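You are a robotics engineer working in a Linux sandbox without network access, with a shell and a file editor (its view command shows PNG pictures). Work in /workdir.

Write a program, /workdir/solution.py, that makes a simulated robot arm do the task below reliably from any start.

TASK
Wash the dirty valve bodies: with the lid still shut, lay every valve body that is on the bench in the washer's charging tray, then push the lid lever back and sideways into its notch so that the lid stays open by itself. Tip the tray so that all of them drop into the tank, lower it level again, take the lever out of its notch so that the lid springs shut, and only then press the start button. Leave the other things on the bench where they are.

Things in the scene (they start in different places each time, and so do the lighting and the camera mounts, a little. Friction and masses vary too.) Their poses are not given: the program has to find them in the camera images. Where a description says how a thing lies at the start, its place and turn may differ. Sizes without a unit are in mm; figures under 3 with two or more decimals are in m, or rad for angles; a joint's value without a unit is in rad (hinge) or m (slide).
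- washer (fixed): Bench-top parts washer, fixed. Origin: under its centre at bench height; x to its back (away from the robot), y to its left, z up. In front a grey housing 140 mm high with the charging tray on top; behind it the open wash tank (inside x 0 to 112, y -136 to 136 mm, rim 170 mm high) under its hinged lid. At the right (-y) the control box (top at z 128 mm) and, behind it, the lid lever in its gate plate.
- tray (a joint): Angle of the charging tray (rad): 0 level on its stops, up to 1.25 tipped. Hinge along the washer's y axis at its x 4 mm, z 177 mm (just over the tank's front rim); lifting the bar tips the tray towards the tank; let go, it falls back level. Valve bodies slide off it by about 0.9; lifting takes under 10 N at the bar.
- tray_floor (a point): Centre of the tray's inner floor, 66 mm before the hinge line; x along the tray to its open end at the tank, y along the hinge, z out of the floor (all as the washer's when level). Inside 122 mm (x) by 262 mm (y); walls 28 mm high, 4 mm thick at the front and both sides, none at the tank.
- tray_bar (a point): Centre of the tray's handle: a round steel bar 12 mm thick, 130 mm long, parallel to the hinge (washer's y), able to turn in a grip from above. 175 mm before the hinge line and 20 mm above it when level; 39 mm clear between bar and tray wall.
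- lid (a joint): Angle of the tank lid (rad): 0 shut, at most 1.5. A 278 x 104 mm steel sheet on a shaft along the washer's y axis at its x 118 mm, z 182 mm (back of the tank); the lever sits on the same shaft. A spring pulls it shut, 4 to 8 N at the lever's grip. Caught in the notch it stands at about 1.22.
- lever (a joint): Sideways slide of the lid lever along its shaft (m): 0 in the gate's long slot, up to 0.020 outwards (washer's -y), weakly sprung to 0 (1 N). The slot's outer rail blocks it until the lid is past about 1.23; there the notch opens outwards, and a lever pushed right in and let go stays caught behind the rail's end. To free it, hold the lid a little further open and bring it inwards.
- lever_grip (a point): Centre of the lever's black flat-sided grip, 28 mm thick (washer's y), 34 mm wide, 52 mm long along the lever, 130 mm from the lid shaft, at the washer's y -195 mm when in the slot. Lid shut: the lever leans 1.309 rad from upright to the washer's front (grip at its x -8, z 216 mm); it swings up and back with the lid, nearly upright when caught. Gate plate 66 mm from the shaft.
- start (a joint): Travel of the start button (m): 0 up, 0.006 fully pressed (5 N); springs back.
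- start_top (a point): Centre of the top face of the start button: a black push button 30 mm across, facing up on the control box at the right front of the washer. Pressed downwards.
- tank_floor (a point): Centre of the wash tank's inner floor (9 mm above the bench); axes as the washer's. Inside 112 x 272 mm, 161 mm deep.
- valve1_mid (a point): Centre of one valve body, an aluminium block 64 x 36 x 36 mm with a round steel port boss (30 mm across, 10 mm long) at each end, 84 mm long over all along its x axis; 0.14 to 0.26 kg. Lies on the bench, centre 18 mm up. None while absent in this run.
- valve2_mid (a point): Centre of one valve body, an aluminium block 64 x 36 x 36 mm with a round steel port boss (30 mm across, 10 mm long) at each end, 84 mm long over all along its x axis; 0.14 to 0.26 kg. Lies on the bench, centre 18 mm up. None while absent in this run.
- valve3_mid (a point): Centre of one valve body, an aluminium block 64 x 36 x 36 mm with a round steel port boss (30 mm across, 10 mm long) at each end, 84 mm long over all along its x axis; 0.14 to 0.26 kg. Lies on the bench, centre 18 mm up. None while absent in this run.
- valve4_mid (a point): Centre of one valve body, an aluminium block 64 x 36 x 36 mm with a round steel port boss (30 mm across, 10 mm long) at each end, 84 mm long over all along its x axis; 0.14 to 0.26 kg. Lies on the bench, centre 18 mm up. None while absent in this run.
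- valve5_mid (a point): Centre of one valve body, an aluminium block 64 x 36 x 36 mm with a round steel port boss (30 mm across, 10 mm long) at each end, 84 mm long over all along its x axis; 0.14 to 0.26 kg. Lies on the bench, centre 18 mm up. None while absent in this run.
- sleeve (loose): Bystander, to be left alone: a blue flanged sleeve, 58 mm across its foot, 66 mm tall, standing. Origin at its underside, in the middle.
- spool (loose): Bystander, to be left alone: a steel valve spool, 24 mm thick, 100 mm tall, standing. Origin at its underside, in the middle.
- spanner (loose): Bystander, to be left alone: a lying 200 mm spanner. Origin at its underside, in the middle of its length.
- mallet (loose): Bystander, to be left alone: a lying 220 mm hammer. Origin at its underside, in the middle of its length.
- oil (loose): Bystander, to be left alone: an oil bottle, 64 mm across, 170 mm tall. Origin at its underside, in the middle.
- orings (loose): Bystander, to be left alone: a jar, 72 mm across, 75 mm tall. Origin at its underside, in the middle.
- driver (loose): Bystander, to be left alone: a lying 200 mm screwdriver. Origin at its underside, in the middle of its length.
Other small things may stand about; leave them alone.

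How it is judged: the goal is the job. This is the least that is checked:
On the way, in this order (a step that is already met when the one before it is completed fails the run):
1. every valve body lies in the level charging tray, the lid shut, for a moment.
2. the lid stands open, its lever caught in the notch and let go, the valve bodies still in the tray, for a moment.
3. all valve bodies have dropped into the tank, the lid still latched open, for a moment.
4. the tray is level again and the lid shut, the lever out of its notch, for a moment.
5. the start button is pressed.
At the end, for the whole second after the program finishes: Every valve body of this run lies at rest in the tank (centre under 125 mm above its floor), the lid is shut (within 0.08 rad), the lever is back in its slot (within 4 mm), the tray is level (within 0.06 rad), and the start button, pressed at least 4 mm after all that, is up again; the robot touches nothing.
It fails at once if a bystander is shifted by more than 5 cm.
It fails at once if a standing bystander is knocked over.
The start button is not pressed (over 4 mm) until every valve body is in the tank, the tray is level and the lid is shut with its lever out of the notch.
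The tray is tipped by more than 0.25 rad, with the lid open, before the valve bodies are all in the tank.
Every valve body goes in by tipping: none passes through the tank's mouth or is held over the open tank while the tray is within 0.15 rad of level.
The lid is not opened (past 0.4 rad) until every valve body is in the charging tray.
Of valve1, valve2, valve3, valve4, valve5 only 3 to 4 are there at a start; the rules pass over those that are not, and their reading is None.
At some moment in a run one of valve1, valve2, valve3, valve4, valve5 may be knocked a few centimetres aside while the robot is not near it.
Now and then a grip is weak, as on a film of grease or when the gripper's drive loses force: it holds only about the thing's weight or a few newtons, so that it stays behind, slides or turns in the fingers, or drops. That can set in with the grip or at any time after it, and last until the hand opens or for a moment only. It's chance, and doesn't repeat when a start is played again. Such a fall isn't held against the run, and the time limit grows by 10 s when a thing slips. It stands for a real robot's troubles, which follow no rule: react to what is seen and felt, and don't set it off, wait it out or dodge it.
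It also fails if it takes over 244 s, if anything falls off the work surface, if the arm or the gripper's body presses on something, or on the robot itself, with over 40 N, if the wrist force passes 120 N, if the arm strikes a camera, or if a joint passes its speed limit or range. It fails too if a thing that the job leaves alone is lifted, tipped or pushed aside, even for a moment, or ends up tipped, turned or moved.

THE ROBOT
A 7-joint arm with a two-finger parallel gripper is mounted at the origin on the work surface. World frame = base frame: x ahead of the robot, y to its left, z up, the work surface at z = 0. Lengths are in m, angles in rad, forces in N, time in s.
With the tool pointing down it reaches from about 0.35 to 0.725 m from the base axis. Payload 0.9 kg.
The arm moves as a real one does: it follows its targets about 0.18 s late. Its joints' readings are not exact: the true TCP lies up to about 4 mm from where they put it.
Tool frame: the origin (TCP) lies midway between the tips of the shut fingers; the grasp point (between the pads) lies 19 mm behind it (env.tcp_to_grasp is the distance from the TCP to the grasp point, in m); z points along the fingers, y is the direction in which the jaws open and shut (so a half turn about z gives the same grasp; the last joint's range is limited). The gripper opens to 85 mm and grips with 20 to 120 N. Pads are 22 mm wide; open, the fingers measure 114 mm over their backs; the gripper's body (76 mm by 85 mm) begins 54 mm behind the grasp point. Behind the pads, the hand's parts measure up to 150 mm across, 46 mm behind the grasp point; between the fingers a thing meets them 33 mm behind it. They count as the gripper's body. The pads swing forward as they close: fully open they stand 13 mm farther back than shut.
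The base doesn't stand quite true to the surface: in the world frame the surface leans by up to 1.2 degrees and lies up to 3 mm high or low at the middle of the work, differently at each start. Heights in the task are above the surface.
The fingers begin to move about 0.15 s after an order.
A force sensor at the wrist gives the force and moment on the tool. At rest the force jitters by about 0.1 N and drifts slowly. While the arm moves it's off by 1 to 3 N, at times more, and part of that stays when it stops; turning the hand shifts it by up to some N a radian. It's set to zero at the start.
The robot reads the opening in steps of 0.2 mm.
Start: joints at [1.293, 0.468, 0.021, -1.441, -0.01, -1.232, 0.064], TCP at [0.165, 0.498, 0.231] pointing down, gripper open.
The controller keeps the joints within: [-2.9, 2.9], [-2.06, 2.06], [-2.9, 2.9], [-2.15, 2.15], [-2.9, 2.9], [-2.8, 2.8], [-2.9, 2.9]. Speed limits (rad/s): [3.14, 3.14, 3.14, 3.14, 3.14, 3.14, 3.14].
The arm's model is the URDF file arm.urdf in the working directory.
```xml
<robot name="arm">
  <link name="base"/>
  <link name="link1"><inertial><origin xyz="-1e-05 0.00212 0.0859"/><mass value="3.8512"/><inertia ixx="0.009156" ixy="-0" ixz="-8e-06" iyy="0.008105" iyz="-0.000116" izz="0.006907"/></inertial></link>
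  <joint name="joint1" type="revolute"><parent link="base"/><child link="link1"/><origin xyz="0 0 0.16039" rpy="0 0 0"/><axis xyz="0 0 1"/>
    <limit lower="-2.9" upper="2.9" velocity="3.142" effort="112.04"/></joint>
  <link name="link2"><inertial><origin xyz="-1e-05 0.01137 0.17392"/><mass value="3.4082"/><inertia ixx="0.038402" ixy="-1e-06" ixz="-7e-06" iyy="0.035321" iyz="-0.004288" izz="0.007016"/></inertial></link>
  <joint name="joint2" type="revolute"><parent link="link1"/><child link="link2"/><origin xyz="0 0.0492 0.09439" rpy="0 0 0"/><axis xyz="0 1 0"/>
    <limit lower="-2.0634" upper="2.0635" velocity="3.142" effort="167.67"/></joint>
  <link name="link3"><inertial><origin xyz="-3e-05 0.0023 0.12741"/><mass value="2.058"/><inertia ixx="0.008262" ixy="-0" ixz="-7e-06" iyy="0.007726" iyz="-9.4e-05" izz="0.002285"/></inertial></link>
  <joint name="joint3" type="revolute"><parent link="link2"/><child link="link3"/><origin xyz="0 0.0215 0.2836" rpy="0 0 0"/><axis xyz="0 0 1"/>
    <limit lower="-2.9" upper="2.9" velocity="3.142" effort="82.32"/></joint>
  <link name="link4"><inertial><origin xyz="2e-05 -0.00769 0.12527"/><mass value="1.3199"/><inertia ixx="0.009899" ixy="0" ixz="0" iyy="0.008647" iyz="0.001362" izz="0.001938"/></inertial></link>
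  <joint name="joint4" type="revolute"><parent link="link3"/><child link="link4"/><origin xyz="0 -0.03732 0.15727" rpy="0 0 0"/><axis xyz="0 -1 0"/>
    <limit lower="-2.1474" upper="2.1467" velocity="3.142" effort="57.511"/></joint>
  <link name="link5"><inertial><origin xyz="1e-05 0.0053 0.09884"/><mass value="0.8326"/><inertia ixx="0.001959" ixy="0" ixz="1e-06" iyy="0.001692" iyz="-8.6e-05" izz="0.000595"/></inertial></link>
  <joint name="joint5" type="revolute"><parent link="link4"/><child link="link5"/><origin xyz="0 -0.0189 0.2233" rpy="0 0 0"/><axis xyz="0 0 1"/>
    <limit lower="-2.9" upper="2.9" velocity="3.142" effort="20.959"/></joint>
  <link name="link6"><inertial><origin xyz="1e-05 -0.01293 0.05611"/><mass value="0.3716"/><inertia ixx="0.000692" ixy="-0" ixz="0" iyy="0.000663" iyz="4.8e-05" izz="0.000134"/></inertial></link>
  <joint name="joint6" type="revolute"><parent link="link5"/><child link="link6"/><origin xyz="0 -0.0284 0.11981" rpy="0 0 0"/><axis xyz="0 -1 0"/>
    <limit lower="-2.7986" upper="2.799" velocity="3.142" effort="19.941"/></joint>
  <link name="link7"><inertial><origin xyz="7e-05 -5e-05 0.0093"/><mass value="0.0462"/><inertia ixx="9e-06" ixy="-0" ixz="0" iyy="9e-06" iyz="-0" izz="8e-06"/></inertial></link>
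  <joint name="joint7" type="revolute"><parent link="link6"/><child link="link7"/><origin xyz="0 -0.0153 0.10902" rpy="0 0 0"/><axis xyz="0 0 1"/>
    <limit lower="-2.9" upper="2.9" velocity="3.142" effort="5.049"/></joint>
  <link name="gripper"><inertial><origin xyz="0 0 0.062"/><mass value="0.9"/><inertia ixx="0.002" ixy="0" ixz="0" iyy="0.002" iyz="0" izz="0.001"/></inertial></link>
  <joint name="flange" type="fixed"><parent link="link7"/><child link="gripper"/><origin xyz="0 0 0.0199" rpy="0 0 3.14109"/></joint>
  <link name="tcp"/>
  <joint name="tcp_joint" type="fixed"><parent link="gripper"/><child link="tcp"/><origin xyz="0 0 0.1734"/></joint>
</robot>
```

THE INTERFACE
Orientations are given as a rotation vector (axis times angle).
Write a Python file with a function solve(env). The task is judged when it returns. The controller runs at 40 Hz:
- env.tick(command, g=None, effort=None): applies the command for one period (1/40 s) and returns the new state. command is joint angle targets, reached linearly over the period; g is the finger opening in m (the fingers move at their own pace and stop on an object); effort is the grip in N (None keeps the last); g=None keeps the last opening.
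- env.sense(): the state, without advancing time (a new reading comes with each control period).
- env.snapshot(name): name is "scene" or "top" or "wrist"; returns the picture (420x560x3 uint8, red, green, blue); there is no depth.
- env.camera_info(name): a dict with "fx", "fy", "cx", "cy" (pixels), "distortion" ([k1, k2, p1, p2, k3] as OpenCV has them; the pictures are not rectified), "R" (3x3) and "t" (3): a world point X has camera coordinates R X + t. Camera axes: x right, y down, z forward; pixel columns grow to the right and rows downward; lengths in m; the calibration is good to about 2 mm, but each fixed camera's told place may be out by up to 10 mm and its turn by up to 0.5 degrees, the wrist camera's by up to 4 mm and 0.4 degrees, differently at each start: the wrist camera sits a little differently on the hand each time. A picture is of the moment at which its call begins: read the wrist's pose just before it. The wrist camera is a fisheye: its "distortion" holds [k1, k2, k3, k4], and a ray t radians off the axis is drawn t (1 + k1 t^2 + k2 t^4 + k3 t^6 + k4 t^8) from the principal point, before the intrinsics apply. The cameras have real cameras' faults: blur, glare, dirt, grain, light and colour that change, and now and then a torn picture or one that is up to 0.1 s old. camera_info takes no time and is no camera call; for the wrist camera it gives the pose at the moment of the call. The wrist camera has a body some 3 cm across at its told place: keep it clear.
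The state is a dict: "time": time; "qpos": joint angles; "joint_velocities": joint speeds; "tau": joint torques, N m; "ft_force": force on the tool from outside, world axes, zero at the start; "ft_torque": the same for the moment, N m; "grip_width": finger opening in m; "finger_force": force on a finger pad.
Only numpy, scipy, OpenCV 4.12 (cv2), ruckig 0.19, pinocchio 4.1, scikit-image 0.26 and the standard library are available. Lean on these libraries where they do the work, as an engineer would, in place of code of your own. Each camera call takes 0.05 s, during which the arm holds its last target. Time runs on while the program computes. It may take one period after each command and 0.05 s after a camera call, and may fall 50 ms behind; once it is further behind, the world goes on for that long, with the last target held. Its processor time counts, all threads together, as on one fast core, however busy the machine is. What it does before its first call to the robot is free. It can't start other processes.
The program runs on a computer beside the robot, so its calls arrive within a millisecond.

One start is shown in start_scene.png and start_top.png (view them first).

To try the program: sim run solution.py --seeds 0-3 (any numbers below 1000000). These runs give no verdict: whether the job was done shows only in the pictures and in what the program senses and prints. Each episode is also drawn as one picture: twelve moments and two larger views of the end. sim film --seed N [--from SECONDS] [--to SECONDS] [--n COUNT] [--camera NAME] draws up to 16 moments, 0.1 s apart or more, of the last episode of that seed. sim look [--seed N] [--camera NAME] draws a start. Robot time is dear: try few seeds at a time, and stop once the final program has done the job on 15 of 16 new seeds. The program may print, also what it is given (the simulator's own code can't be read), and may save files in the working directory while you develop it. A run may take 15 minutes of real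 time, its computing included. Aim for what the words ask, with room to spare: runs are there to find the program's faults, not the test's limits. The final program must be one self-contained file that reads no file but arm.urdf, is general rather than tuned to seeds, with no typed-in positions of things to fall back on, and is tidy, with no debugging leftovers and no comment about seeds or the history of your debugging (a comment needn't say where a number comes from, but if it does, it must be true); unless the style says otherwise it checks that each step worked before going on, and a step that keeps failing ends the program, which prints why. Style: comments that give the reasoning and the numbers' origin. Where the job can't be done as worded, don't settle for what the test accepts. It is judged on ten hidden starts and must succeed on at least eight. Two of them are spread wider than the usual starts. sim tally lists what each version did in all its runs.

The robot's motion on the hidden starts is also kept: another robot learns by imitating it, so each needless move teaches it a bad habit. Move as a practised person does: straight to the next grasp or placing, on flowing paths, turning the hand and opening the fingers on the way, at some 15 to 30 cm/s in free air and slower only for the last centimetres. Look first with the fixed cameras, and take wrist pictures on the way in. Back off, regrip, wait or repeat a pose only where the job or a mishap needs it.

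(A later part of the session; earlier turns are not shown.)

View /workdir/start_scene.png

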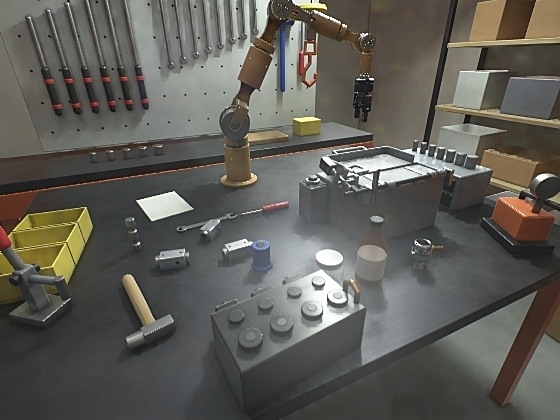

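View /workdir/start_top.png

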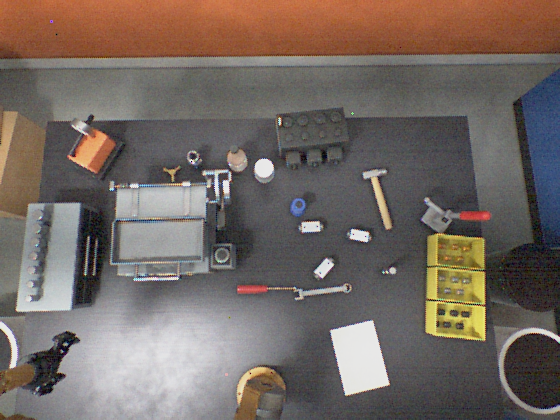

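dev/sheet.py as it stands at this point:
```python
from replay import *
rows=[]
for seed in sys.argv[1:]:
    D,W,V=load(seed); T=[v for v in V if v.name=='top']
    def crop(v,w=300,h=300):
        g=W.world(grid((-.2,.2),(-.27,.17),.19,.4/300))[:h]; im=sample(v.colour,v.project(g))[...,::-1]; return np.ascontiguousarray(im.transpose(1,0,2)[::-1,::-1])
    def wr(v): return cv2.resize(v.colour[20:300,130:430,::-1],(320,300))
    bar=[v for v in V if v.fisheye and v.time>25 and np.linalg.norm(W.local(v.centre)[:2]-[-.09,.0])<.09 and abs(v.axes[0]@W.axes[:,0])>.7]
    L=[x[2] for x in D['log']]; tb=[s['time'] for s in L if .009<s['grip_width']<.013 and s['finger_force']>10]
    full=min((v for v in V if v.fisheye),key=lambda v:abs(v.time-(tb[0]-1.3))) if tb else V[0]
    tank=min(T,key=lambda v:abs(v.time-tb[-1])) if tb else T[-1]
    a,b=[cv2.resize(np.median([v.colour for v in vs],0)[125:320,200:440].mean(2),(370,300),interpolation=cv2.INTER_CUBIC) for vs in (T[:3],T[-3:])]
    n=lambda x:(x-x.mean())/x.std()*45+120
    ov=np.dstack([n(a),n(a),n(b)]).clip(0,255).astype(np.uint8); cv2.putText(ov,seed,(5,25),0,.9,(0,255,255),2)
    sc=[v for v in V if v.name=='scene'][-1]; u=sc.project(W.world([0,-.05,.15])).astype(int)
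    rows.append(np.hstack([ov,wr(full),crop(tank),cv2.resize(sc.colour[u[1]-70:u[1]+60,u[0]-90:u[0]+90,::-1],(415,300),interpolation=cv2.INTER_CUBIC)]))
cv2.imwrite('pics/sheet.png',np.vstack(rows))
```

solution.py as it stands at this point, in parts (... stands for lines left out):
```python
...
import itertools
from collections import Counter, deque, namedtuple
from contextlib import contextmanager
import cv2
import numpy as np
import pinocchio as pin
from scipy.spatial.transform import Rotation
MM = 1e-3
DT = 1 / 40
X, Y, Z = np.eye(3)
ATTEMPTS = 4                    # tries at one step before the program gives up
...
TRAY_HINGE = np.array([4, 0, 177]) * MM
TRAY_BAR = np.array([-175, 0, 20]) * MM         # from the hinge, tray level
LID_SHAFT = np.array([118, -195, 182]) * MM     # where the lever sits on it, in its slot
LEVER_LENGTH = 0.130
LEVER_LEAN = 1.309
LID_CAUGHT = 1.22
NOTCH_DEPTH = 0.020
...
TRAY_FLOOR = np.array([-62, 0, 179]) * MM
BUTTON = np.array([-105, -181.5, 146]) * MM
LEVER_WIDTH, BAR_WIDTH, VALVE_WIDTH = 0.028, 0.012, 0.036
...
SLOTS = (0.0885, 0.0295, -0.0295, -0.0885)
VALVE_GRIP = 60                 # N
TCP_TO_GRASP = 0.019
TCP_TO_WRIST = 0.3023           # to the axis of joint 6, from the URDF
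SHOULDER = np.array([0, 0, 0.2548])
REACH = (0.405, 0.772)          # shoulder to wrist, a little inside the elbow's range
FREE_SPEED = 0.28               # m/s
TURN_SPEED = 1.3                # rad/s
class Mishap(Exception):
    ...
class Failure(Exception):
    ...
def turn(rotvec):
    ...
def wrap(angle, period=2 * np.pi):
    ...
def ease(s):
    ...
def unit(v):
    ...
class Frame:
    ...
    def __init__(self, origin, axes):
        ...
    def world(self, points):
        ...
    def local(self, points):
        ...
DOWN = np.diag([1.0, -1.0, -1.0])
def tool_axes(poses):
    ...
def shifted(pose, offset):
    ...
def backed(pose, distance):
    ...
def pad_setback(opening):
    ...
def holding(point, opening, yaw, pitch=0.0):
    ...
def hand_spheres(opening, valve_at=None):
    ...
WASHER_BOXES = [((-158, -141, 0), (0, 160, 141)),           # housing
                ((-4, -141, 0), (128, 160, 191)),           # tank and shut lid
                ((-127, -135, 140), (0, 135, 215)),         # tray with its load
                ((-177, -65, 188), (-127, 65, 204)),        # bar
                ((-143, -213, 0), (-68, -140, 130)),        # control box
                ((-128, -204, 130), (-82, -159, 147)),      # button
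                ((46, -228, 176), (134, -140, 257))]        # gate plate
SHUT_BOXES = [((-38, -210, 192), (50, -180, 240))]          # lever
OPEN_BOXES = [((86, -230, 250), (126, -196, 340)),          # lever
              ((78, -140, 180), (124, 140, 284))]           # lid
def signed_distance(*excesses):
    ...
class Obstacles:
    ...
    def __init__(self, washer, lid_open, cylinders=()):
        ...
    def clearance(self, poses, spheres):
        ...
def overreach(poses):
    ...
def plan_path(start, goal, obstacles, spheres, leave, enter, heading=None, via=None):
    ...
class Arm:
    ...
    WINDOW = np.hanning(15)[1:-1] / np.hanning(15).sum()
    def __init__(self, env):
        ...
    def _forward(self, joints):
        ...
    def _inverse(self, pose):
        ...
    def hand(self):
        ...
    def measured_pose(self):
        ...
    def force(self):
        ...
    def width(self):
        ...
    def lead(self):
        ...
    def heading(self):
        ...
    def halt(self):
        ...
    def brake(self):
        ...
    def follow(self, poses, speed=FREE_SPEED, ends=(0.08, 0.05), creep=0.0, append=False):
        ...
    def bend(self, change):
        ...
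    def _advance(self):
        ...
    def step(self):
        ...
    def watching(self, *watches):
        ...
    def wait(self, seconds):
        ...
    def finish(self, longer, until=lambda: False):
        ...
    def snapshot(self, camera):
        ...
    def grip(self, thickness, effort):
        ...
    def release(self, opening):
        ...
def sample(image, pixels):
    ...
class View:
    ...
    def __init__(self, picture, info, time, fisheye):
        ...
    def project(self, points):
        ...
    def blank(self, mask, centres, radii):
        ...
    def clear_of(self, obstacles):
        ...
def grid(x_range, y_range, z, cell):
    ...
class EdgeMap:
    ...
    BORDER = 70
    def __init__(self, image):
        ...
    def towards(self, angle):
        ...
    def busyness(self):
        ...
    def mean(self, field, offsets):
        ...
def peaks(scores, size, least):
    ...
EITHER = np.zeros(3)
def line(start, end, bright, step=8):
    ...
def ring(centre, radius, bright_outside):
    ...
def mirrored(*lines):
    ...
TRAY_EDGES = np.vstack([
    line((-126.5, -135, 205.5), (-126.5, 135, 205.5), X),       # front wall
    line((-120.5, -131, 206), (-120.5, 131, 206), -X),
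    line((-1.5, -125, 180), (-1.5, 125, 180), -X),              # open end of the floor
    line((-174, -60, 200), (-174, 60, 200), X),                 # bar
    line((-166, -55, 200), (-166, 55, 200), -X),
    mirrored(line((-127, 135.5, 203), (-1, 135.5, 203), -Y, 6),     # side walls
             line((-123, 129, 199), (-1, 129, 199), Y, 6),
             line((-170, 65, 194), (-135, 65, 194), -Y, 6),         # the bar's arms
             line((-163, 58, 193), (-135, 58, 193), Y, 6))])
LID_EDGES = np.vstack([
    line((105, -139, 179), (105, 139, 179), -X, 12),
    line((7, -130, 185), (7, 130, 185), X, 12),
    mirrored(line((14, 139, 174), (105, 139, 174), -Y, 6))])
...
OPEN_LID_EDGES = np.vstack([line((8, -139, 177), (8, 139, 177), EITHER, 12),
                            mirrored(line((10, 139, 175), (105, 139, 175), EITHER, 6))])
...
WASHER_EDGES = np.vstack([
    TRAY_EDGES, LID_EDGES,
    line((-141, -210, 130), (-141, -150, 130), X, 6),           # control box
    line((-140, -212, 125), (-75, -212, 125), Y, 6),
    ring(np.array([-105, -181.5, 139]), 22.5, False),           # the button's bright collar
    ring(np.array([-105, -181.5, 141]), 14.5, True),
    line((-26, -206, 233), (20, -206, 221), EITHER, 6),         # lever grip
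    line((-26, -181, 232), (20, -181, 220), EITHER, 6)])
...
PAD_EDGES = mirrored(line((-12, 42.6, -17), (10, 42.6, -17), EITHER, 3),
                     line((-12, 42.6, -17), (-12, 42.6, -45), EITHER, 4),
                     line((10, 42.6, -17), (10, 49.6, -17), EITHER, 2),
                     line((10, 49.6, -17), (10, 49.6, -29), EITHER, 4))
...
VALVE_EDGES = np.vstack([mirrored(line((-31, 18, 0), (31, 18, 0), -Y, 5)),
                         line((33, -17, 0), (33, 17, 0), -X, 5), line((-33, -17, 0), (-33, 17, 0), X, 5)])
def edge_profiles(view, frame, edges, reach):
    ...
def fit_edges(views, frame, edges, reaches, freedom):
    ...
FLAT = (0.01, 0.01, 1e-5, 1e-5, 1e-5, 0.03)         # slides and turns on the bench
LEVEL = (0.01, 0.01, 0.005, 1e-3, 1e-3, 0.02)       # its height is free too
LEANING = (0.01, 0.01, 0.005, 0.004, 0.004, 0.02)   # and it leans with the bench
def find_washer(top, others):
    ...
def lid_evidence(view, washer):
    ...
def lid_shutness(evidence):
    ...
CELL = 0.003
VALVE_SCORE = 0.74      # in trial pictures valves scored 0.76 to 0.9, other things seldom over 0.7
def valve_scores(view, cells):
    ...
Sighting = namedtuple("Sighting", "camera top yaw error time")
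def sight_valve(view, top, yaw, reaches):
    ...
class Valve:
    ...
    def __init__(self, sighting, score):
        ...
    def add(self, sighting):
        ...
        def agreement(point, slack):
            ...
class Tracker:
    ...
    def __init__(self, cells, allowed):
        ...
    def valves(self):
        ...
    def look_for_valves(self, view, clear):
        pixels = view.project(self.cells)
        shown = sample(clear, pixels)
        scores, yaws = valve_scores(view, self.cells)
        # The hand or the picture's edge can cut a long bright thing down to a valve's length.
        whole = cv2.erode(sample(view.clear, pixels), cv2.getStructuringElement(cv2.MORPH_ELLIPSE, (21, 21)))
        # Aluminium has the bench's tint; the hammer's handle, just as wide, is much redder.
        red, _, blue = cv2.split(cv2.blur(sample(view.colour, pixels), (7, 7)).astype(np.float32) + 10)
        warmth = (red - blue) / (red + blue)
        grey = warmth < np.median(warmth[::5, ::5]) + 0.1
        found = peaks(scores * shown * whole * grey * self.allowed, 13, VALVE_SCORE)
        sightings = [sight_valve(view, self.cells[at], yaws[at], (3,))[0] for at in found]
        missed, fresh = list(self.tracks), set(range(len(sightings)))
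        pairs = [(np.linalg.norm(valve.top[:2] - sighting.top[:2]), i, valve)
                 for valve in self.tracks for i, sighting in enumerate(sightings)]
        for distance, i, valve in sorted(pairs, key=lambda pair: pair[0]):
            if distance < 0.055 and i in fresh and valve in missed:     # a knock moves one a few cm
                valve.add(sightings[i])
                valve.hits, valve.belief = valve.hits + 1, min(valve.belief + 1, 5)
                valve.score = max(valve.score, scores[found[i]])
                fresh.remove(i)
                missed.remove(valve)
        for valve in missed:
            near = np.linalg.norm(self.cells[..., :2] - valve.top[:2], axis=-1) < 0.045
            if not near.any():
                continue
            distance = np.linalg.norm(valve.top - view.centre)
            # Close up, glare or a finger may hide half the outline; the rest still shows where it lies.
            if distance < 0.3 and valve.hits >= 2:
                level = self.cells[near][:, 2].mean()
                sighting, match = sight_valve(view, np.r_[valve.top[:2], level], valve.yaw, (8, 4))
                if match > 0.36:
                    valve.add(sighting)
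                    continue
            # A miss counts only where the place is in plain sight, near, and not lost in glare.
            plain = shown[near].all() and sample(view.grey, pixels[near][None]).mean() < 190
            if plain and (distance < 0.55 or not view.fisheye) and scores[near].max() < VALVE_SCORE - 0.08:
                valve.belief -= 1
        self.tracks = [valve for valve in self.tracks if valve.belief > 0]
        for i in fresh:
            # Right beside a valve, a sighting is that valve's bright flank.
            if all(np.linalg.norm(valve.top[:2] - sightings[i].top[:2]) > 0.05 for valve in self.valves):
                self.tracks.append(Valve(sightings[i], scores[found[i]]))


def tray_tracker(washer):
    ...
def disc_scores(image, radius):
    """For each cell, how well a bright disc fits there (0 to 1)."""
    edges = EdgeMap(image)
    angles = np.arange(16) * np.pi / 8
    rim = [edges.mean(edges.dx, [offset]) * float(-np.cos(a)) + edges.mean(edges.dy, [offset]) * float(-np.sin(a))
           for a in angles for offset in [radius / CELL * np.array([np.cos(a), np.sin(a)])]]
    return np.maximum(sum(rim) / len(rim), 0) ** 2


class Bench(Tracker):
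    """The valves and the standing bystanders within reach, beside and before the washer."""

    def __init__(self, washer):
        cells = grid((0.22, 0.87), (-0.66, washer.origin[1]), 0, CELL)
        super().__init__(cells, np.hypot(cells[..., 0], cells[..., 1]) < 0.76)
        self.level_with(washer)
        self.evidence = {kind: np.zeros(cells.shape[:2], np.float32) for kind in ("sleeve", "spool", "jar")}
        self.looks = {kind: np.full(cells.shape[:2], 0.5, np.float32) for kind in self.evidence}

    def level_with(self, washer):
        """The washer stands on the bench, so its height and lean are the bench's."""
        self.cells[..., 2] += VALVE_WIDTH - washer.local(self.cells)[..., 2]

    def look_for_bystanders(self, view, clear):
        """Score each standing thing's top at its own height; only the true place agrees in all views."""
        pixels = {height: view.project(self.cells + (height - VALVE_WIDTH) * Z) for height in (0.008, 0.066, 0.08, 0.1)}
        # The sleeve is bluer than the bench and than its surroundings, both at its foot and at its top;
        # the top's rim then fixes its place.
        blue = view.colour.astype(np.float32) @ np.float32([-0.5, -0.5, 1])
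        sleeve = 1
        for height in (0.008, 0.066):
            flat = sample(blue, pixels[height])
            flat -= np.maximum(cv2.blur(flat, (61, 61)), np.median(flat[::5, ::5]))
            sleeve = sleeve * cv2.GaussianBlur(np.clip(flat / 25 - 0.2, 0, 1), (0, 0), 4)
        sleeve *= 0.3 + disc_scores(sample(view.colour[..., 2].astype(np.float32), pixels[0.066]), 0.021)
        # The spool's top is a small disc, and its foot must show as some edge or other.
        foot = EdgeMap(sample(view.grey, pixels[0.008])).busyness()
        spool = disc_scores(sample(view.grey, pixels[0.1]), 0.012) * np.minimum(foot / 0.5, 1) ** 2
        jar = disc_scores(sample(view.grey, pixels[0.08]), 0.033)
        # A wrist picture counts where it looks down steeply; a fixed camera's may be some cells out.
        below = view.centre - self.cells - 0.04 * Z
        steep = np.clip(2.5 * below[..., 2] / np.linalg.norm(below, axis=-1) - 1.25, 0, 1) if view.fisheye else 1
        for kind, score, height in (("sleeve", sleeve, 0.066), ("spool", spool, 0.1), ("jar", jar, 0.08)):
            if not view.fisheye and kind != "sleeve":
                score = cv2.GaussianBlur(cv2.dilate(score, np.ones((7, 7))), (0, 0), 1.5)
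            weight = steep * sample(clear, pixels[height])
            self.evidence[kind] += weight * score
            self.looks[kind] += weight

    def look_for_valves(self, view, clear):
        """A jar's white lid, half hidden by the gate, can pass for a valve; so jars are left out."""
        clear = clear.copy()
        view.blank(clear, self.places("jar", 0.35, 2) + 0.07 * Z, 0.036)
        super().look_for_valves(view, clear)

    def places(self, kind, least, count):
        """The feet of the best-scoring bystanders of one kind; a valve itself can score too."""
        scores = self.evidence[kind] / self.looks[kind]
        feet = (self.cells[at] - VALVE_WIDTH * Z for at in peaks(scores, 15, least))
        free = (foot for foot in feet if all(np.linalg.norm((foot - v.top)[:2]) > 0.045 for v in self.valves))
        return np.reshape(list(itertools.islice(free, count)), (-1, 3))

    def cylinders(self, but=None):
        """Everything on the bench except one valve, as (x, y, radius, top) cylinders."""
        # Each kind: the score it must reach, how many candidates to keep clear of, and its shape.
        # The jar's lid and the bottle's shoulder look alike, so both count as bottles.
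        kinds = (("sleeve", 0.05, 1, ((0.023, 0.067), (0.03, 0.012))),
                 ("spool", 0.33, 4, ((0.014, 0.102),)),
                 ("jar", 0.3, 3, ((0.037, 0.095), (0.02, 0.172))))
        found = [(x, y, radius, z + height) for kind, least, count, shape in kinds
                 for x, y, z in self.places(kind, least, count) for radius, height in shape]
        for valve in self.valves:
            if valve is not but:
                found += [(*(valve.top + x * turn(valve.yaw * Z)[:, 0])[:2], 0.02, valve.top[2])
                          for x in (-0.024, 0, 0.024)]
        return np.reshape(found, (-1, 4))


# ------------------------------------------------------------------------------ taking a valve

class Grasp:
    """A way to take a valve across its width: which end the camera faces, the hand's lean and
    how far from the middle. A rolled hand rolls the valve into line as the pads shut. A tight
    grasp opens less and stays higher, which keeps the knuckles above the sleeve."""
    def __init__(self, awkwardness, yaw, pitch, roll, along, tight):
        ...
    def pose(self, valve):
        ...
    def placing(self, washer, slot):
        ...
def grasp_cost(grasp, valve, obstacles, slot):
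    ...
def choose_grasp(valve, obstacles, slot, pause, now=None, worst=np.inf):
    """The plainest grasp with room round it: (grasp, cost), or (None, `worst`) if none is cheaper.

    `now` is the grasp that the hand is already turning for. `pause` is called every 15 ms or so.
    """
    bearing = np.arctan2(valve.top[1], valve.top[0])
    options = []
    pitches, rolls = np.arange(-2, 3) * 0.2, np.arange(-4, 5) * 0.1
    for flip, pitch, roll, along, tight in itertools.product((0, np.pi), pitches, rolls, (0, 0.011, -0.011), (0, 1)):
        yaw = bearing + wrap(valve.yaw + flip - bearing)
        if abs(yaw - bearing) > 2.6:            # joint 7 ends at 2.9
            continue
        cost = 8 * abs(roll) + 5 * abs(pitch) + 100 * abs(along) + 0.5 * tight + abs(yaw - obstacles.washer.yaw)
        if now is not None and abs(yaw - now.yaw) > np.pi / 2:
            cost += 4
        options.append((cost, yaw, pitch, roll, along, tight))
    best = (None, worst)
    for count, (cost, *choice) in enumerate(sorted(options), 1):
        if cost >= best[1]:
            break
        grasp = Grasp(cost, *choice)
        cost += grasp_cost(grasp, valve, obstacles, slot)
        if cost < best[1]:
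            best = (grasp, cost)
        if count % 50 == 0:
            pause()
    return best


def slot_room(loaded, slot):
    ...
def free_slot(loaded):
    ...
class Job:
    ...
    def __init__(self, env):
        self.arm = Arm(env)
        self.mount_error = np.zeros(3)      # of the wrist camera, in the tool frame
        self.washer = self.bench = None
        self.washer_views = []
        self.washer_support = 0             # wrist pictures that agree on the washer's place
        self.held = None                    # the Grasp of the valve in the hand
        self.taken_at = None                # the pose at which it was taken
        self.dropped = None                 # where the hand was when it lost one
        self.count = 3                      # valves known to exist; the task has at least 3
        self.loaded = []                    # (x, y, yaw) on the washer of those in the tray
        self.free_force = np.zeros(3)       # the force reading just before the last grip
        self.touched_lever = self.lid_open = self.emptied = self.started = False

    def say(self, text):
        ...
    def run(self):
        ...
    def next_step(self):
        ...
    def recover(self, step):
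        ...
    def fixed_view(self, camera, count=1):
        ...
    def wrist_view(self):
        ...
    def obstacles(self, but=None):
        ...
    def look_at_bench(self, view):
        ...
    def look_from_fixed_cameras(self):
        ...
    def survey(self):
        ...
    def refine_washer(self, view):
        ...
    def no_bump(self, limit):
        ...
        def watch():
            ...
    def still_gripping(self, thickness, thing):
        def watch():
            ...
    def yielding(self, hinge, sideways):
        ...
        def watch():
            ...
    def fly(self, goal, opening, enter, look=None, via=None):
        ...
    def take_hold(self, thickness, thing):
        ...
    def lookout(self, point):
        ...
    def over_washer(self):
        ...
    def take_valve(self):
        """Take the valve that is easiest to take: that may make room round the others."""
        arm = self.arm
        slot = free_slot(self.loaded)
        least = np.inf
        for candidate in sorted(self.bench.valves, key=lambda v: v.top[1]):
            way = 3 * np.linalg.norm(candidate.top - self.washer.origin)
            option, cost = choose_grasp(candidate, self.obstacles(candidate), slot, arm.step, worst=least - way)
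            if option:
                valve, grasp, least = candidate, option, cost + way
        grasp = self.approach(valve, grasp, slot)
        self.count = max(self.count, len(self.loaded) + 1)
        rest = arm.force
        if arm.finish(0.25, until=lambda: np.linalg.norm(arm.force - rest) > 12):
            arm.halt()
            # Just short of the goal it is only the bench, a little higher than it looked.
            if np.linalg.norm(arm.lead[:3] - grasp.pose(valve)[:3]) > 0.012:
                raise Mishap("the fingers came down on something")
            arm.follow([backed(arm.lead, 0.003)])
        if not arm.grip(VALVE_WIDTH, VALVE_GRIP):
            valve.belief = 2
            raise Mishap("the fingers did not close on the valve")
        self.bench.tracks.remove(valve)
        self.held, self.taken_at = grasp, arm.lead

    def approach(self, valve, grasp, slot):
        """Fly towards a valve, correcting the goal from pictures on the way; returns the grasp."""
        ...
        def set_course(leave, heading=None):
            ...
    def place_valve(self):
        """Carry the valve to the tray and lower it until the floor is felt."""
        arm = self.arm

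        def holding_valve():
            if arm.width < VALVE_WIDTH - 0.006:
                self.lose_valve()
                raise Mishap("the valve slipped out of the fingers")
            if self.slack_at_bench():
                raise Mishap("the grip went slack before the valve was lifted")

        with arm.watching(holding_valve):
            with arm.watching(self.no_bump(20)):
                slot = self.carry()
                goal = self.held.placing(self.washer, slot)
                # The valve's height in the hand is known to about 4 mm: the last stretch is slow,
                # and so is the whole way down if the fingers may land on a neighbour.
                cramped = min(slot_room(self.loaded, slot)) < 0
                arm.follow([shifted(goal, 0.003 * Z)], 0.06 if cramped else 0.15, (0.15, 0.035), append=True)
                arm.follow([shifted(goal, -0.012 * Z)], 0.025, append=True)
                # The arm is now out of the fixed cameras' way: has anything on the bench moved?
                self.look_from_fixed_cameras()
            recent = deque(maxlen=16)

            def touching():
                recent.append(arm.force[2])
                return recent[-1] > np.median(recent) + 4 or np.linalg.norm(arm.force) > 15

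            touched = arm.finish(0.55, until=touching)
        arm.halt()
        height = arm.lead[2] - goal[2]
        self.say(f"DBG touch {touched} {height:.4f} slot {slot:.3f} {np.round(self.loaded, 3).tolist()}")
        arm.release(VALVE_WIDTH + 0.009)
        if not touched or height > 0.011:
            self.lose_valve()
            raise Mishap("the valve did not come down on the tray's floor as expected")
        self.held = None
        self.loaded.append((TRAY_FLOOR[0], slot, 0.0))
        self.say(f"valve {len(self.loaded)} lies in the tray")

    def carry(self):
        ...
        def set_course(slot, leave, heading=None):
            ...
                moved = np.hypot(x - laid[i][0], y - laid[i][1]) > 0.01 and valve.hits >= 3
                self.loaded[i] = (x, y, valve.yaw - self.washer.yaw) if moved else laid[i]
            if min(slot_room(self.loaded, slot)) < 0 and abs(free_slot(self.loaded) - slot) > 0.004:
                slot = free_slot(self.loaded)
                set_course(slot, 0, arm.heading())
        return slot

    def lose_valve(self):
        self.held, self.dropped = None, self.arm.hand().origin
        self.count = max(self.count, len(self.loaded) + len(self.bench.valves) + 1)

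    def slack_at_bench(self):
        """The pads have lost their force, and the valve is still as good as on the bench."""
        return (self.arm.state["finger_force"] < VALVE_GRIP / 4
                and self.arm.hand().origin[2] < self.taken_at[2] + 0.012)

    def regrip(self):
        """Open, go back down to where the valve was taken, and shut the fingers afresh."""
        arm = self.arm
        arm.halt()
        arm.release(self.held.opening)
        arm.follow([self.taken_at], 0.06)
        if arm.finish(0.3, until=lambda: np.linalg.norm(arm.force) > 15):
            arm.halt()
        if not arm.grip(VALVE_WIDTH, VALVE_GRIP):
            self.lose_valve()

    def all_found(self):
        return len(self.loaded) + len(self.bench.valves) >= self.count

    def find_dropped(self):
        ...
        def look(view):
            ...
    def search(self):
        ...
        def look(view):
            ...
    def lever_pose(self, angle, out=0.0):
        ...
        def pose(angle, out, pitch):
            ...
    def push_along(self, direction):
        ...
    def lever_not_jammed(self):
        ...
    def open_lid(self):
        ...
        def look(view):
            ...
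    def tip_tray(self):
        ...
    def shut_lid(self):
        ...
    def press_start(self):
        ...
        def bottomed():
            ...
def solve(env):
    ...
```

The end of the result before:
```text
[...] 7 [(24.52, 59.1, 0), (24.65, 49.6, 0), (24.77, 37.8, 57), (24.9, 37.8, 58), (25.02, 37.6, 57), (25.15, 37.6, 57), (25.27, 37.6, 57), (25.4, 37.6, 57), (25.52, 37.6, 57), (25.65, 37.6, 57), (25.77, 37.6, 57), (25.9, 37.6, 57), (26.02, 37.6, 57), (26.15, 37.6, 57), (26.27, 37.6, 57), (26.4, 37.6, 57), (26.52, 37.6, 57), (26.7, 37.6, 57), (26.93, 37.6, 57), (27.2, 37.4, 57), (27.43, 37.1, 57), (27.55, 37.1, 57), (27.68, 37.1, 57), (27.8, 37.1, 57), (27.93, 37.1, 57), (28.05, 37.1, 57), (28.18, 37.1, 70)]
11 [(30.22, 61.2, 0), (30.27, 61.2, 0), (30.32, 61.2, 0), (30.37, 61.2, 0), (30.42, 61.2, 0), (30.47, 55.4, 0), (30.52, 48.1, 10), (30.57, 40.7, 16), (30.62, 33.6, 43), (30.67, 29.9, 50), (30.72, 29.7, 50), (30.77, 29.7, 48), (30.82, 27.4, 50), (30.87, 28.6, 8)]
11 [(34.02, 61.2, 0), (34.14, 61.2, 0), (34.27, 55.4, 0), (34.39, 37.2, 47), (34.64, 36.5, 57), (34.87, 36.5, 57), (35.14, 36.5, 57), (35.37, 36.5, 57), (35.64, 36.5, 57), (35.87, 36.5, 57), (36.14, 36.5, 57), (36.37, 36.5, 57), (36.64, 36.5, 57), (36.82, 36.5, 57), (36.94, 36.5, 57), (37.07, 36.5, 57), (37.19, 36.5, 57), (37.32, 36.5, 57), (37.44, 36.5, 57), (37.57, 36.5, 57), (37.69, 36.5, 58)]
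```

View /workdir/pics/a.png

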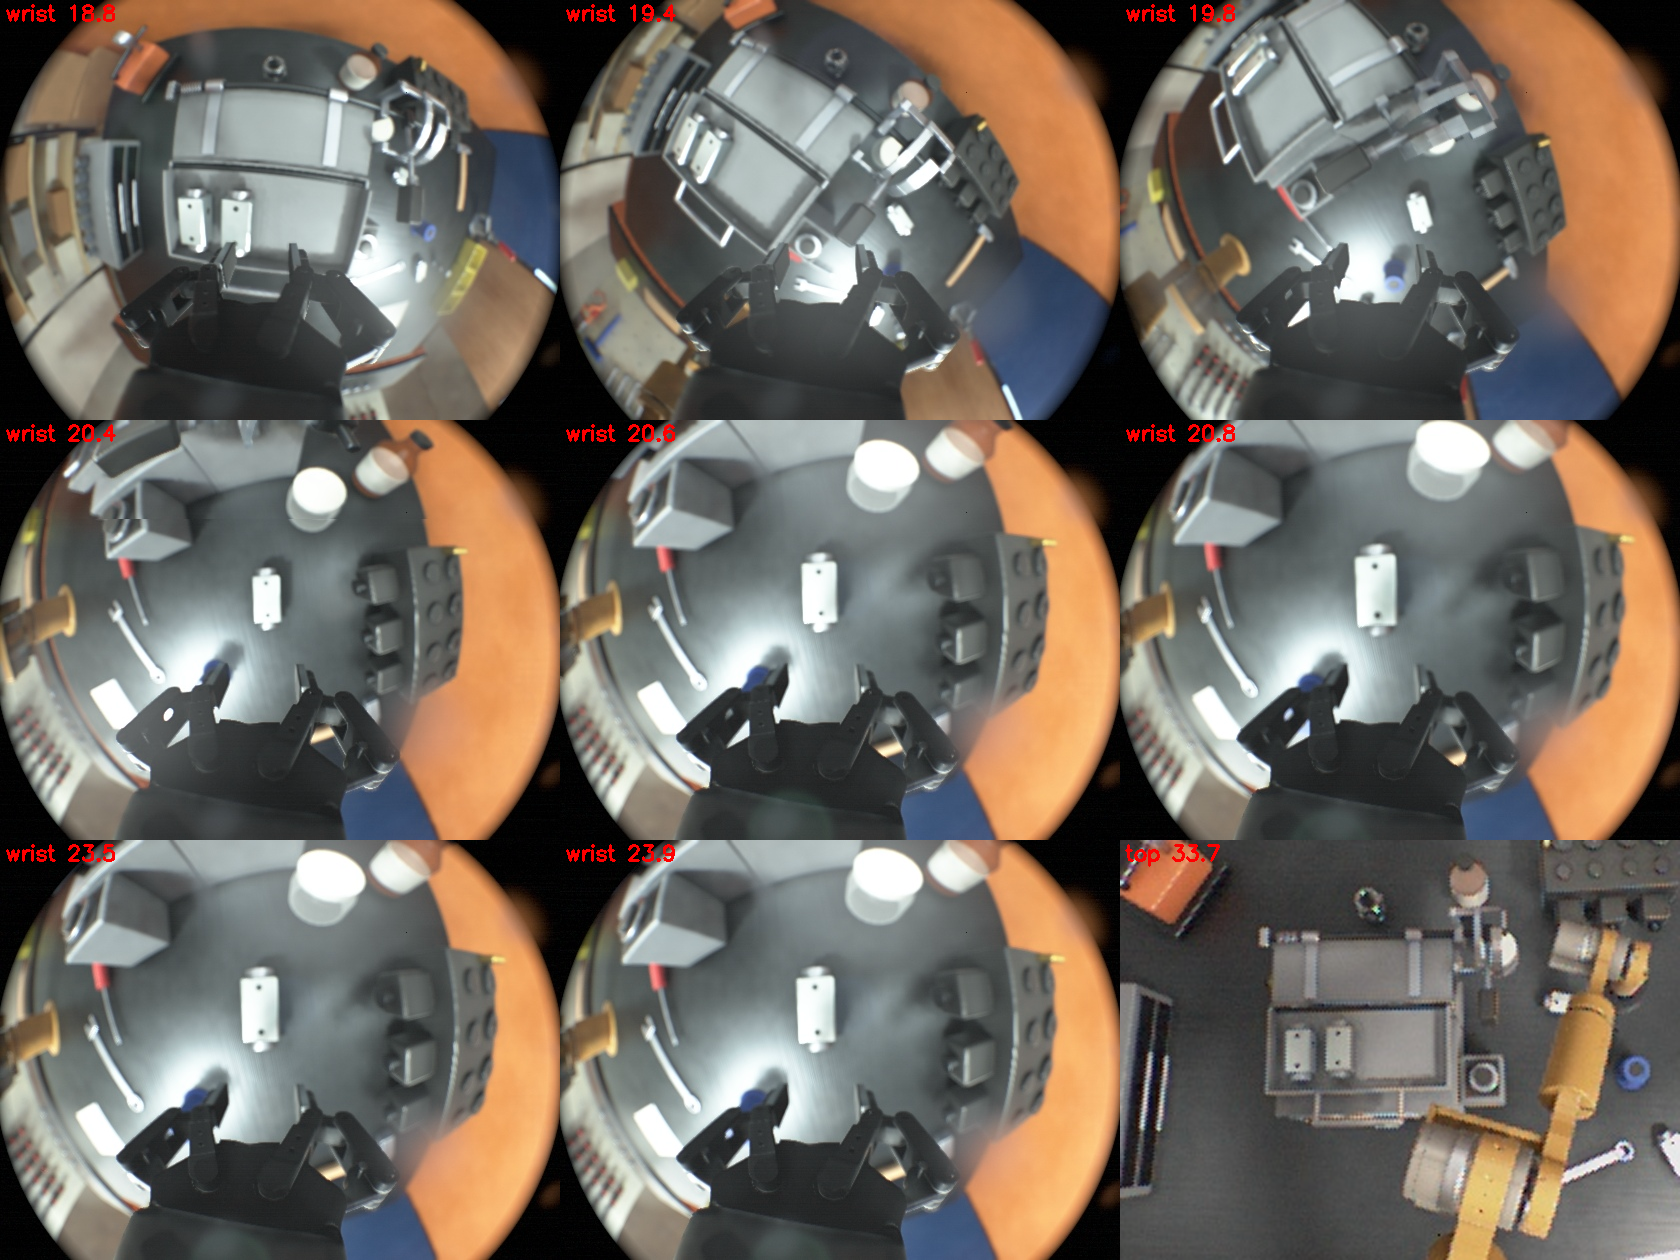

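```bash
cd /workdir; cp dev/ed.py dev/e.py; cat >> dev/e.py <<'PY'
rep("if distance < 0.055 and i in fresh and valve in missed:     # a knock moves one a few cm","if distance < 0.08 and i in fresh and valve in missed:      # knocks of up to 65 mm were seen")
between("            near = np.linalg.norm(self.cells[..., :2] - valve.top[:2], axis=-1) < 0.045","            distance = np.linalg.norm(valve.top - view.centre)",'''            near = np.linalg.norm(self.cells[..., :2] - valve.top[:2], axis=-1) < 0.025
            if not near.any():
                continue
''')
rep("plain = shown[near].all() and sample(view.grey, pixels[near][None]).mean() < 190","plain = (shown * whole)[near].mean() > 0.8 and sample(view.grey, pixels[near][None]).mean() < 200")
rep('''        self.count = max(self.count, len(self.loaded) + 1)
        rest''','''        rest''')
rep('''            valve.belief = 2
            raise Mishap("the fingers did not close on the valve")
        self.bench.tracks.remove(valve)
''','''            self.bench.tracks.remove(valve)
            self.lose_valve(0)
            raise Mishap("the fingers did not close on the valve")
        self.bench.tracks.remove(valve)
        self.count = max(self.count, len(self.loaded) + 1)
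''')
rep('''        if not arm.grip(VALVE_WIDTH, VALVE_GRIP):
            self.bench.tracks.remove(valve)
            self.lose_valve(0)
            raise Mishap("the fingers did not close on the valve")
        self.bench.tracks.remove(valve)
''','''        self.bench.tracks.remove(valve)
        if not arm.grip(VALVE_WIDTH, VALVE_GRIP):
            self.lose_valve(certain=False)
            raise Mishap("the fingers did not close on the valve")
''')
between("    def lose_valve(self):","    def slack_at",'''    def lose_valve(self, certain=True):
        """Note a valve to look for; one that was never in the hand may not exist."""
        self.held, self.dropped = None, self.arm.hand().origin
        self.expected = min(len(self.loaded) + len(self.bench.valves) + 1, len(SLOTS)) if certain else 0

''')
rep("len(self.bench.valves) >= self.count","len(self.bench.valves) >= self.expected")
rep("        self.count = 3  ","        self.expected = 0                   # valves to account for after that\n        self.count = 3  ")
rep("cost = 8 * abs(roll) + 5 * abs(pitch) + 100 * abs(along) + 0.5 * tight + abs(yaw - obstacles.washer.yaw)","""# Roll is dearest: it is the one lean that the pads cannot share with the valve's flat sides.
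        cost = (6 * abs(roll) + 30 * roll ** 2 + 5 * abs(pitch) + 100 * abs(along) + 0.5 * tight
                + abs(yaw - obstacles.washer.yaw))""")
rep("A rolled hand rolls the valve into line as the pads shut. A tight\n    grasp opens","A rolled hand holds the valve by its edges. A tight\n    grasp opens")
rep('''        if not touched or height > 0.011:''','''        # A valve taken by a rolled hand lands on an edge, early, and falls flat when let go.
        if not touched or height > 0.011 + 0.02 * abs(self.held.roll):''')
open('solution.py','w').write(s)
PY
python dev/e.py
cat > dev/inject.py <<'E'


_Arm_step = Arm.step
_state = dict(left=0, fired=[], since={})
def _step(self):
    import sys
    f = sys._getframe(); names = []
    while f: names.append(f.f_code.co_name); job = f.f_locals.get("self") if f.f_code.co_name == "run" and "mishaps" in f.f_locals else _state.get("job"); _state["job"] = job; f = f.f_back
    job = _state["job"]
    if job is not None and job.washer is not None and self.opening == 0 and self.state["finger_force"] > 10:
        p = job.washer.local(self.hand().origin)
        for k, (name, cond) in enumerate(FAULTS):
            if k not in _state["fired"] and name in names and cond(p, job):
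                _state["fired"].append(k); _state["left"] = 16; _state["w"] = self.width + 0.006; job.say(f"INJECT {name} at {p.round(3)}")
    if _state["left"] > 0 and self.opening == 0:
        _state["left"] -= 1; self.opening = _state["w"]
        w, self.watches = self.watches, []
        _Arm_step(self); self.opening = 0; self.watches = w
        for x in w: x()
    else: _Arm_step(self)
Arm.step = _step
E
cat > dev/runf.sh <<'E'
#!/bin/bash
cd /workdir; (cat solution.py; echo "FAULTS = $2"; cat dev/inject.py dev/rec.py) > dev/faulty.py
sim run dev/faulty.py --seeds $1 | grep -v "drawn\|^1 run\|printed"; mv data/tmp.pkl data/run_$1.pkl
E
chmod +x dev/runf.sh
dev/runf.sh 8 '[("place_valve",lambda p,j:len(j.loaded)==2 and p[1]>-.12),("open_lid",lambda p,j:p[0]>.05),("tip_tray",lambda p,j:p[2]>.23),("shut_lid",lambda p,j:p[0]>.112)]'
dev/runf.sh 12 '[("place_valve",lambda p,j:len(j.loaded)==0 and p[2]>.07),("place_valve",lambda p,j:len(j.loaded)==1 and p[1]>-.36 and p[2]>.1),("tip_tray",lambda p,j:p[2]>.32),("shut_lid",lambda p,j:p[0]<.07)]'; python dev/sheet.py 8 12
```

View /workdir/pics/sheet.png

```text
seed 8: ran (70.81 s, 0.53 s of it while the program computed)
  peaks (forces smoothed over 0.04 s; joint_speed as a share of its limit): {'wrist_N': 31.27, 'joint_speed': 0.62}
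       5.5 s  DBG valve at [ 0.5756 -0.3563  0.0419] w [-0.028 -0.552  0.034] yaw 0.04 err 0.0009 grasp 0.03 0.0 0.0 0.056 [ 0.     0.    -0.008] cost 0.0
      10.4 s  DBG touch True 0.0026 slot 0.088 []
      10.6 s  valve 1 lies in the tray
      13.4 s  DBG valve at [ 0.5655 -0.0962  0.0397] w [-0.023 -0.291  0.035] yaw 0.71 err 0.0012 grasp 0.74 0.0 0.1 0.053 [ 0.     0.    -0.008] cost 0.0
      17.8 s  DBG touch True 0.0009 slot 0.029 [[-0.062, 0.088, 0.0]]
      18.0 s  valve 2 lies in the tray
      21.0 s  DBG valve at [ 0.6213 -0.1265  0.04  ] w [ 0.031 -0.325  0.035] yaw 1.42 err 0.0010 grasp 1.46 0.2 0.0 0.056 [ 0.     0.    -0.008] cost 0.0
      24.2 s  INJECT place_valve at [-0.045 -0.117  0.279]
      24.8 s  DBG touch True 0.0200 slot -0.029 [[-0.062, 0.088, 0.0], [-0.062, 0.03, 0.0]]
      25.2 s  place_valve: the valve did not come down on the tray's floor as expected
      30.4 s  the valve was let go inside the tray's walls and is not on the bench: it counts as loaded
      32.4 s  DBG valve at [ 0.367  -0.317   0.0456] w [-0.234 -0.5    0.036] yaw 0.53 err 0.0008 grasp 0.51 0.0 -0.1 0.053 [ 0.     0.    -0.008] cost 0.0
      33.4 s  place_valve: the grip went slack before the valve was lifted
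      37.4 s  DBG touch True 0.0042 slot -0.088 [[-0.062, 0.088, 0.0], [-0.062, 0.03, 0.0], [-0.056, -0.03, 0.0]]
      37.6 s  valve 4 lies in the tray
      40.8 s  INJECT open_lid at [ 0.05  -0.195  0.275]
      41.4 s  open_lid: the lever slipped out of the fingers
      45.4 s  DBG lid 0.45
      45.4 s  tip_tray: the lid has not stayed open
      52.6 s  DBG caught True [ 0.1192 -0.2153  0.3166]
      52.8 s  the lever is caught in the notch
      55.0 s  DBG lid -0.34
      56.6 s  INJECT tip_tray at [-0.155 -0.     0.233]
      59.9 s  the tray is empty and level
      63.3 s  INJECT shut_lid at [ 0.112 -0.214  0.299]
      65.6 s  the lever is out of the notch
      66.9 s  DBG lid 0.43 0.66
      68.0 s  DBG pressed True -0.0056 3.76 25
      69.2 s  the start button has been pressed
seed 12: ran (65.21 s, 0.66 s of it while the program computed)
  peaks (forces smoothed over 0.04 s; joint_speed as a share of its limit): {'wrist_N': 38.58, 'joint_speed': 0.51}
       4.9 s  DBG valve at [ 0.5597 -0.1666  0.0406] w [ 0.041 -0.366  0.036] yaw 1.24 err 0.0010 grasp 1.26 0.0 0.0 0.056 [ 0.     0.    -0.008] cost 0.0
       6.3 s  INJECT place_valve at [ 0.032 -0.37   0.075]
       7.0 s  place_valve: the valve slipped out of the fingers
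      10.2 s  DBG valve at [ 0.6024 -0.1609  0.0382] w [ 0.084 -0.359  0.034] yaw 0.76 err 0.0010 grasp 0.82 0.0 0.0 0.056 [ 0.     0.    -0.008] cost 0.0
      15.0 s  DBG touch True -0.0036 slot 0.088 []
      15.2 s  valve 1 lies in the tray
      18.4 s  DBG valve at [ 0.377  -0.2867  0.0406] w [-0.133 -0.498  0.034] yaw 1.54 err 0.0009 grasp -1.52 0.0 0.0 0.056 [ 0.     0.    -0.008] cost 0.0
      20.6 s  INJECT place_valve at [-0.116 -0.356  0.185]
      21.3 s  place_valve: the valve slipped out of the fingers
      24.9 s  DBG valve at [ 0.529  -0.0481  0.0379] w [ 0.005 -0.251  0.035] yaw -1.54 err 0.0012 grasp -1.55 -0.2 0.0 0.056 [ 0.     0.    -0.008] cost 0.0
      29.4 s  DBG touch True 0.0015 slot 0.029 [[-0.062, 0.088, 0.0]]
      29.6 s  valve 2 lies in the tray
      32.8 s  DBG valve at [ 0.6888 -0.0301  0.0372] w [ 0.163 -0.223  0.036] yaw 0.66 err 0.0015 grasp 0.66 0.4 0.2 0.056 [ 0.01   0.    -0.001] cost 0.0
      34.3 s  place_valve: the valve slipped out of the fingers
      37.0 s  DBG valve at [ 0.6685 -0.0469  0.0379] w [ 0.144 -0.241  0.036] yaw 0.74 err 0.0012 grasp 0.76 0.4 0.1 0.053 [ 0.     0.    -0.008] cost 0.0
      41.7 s  DBG touch True -0.0045 slot -0.029 [[-0.062, 0.088, 0.0], [-0.062, 0.03, 0.0]]
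      41.8 s  valve 3 lies in the tray
      47.1 s  DBG caught True [ 0.1151 -0.2161  0.3171]
      47.3 s  the lever is caught in the notch
      49.5 s  DBG lid -0.33
      52.0 s  INJECT tip_tray at [-0.074 -0.001  0.32 ]
      54.4 s  the tray is empty and level
      59.1 s  INJECT shut_lid at [ 0.069 -0.195  0.288]
      60.1 s  the lever is out of the notch
      61.4 s  DBG lid 0.52 0.61
      62.4 s  DBG pressed True -0.0048 3.12 23
      63.6 s  the start button has been pressed
```

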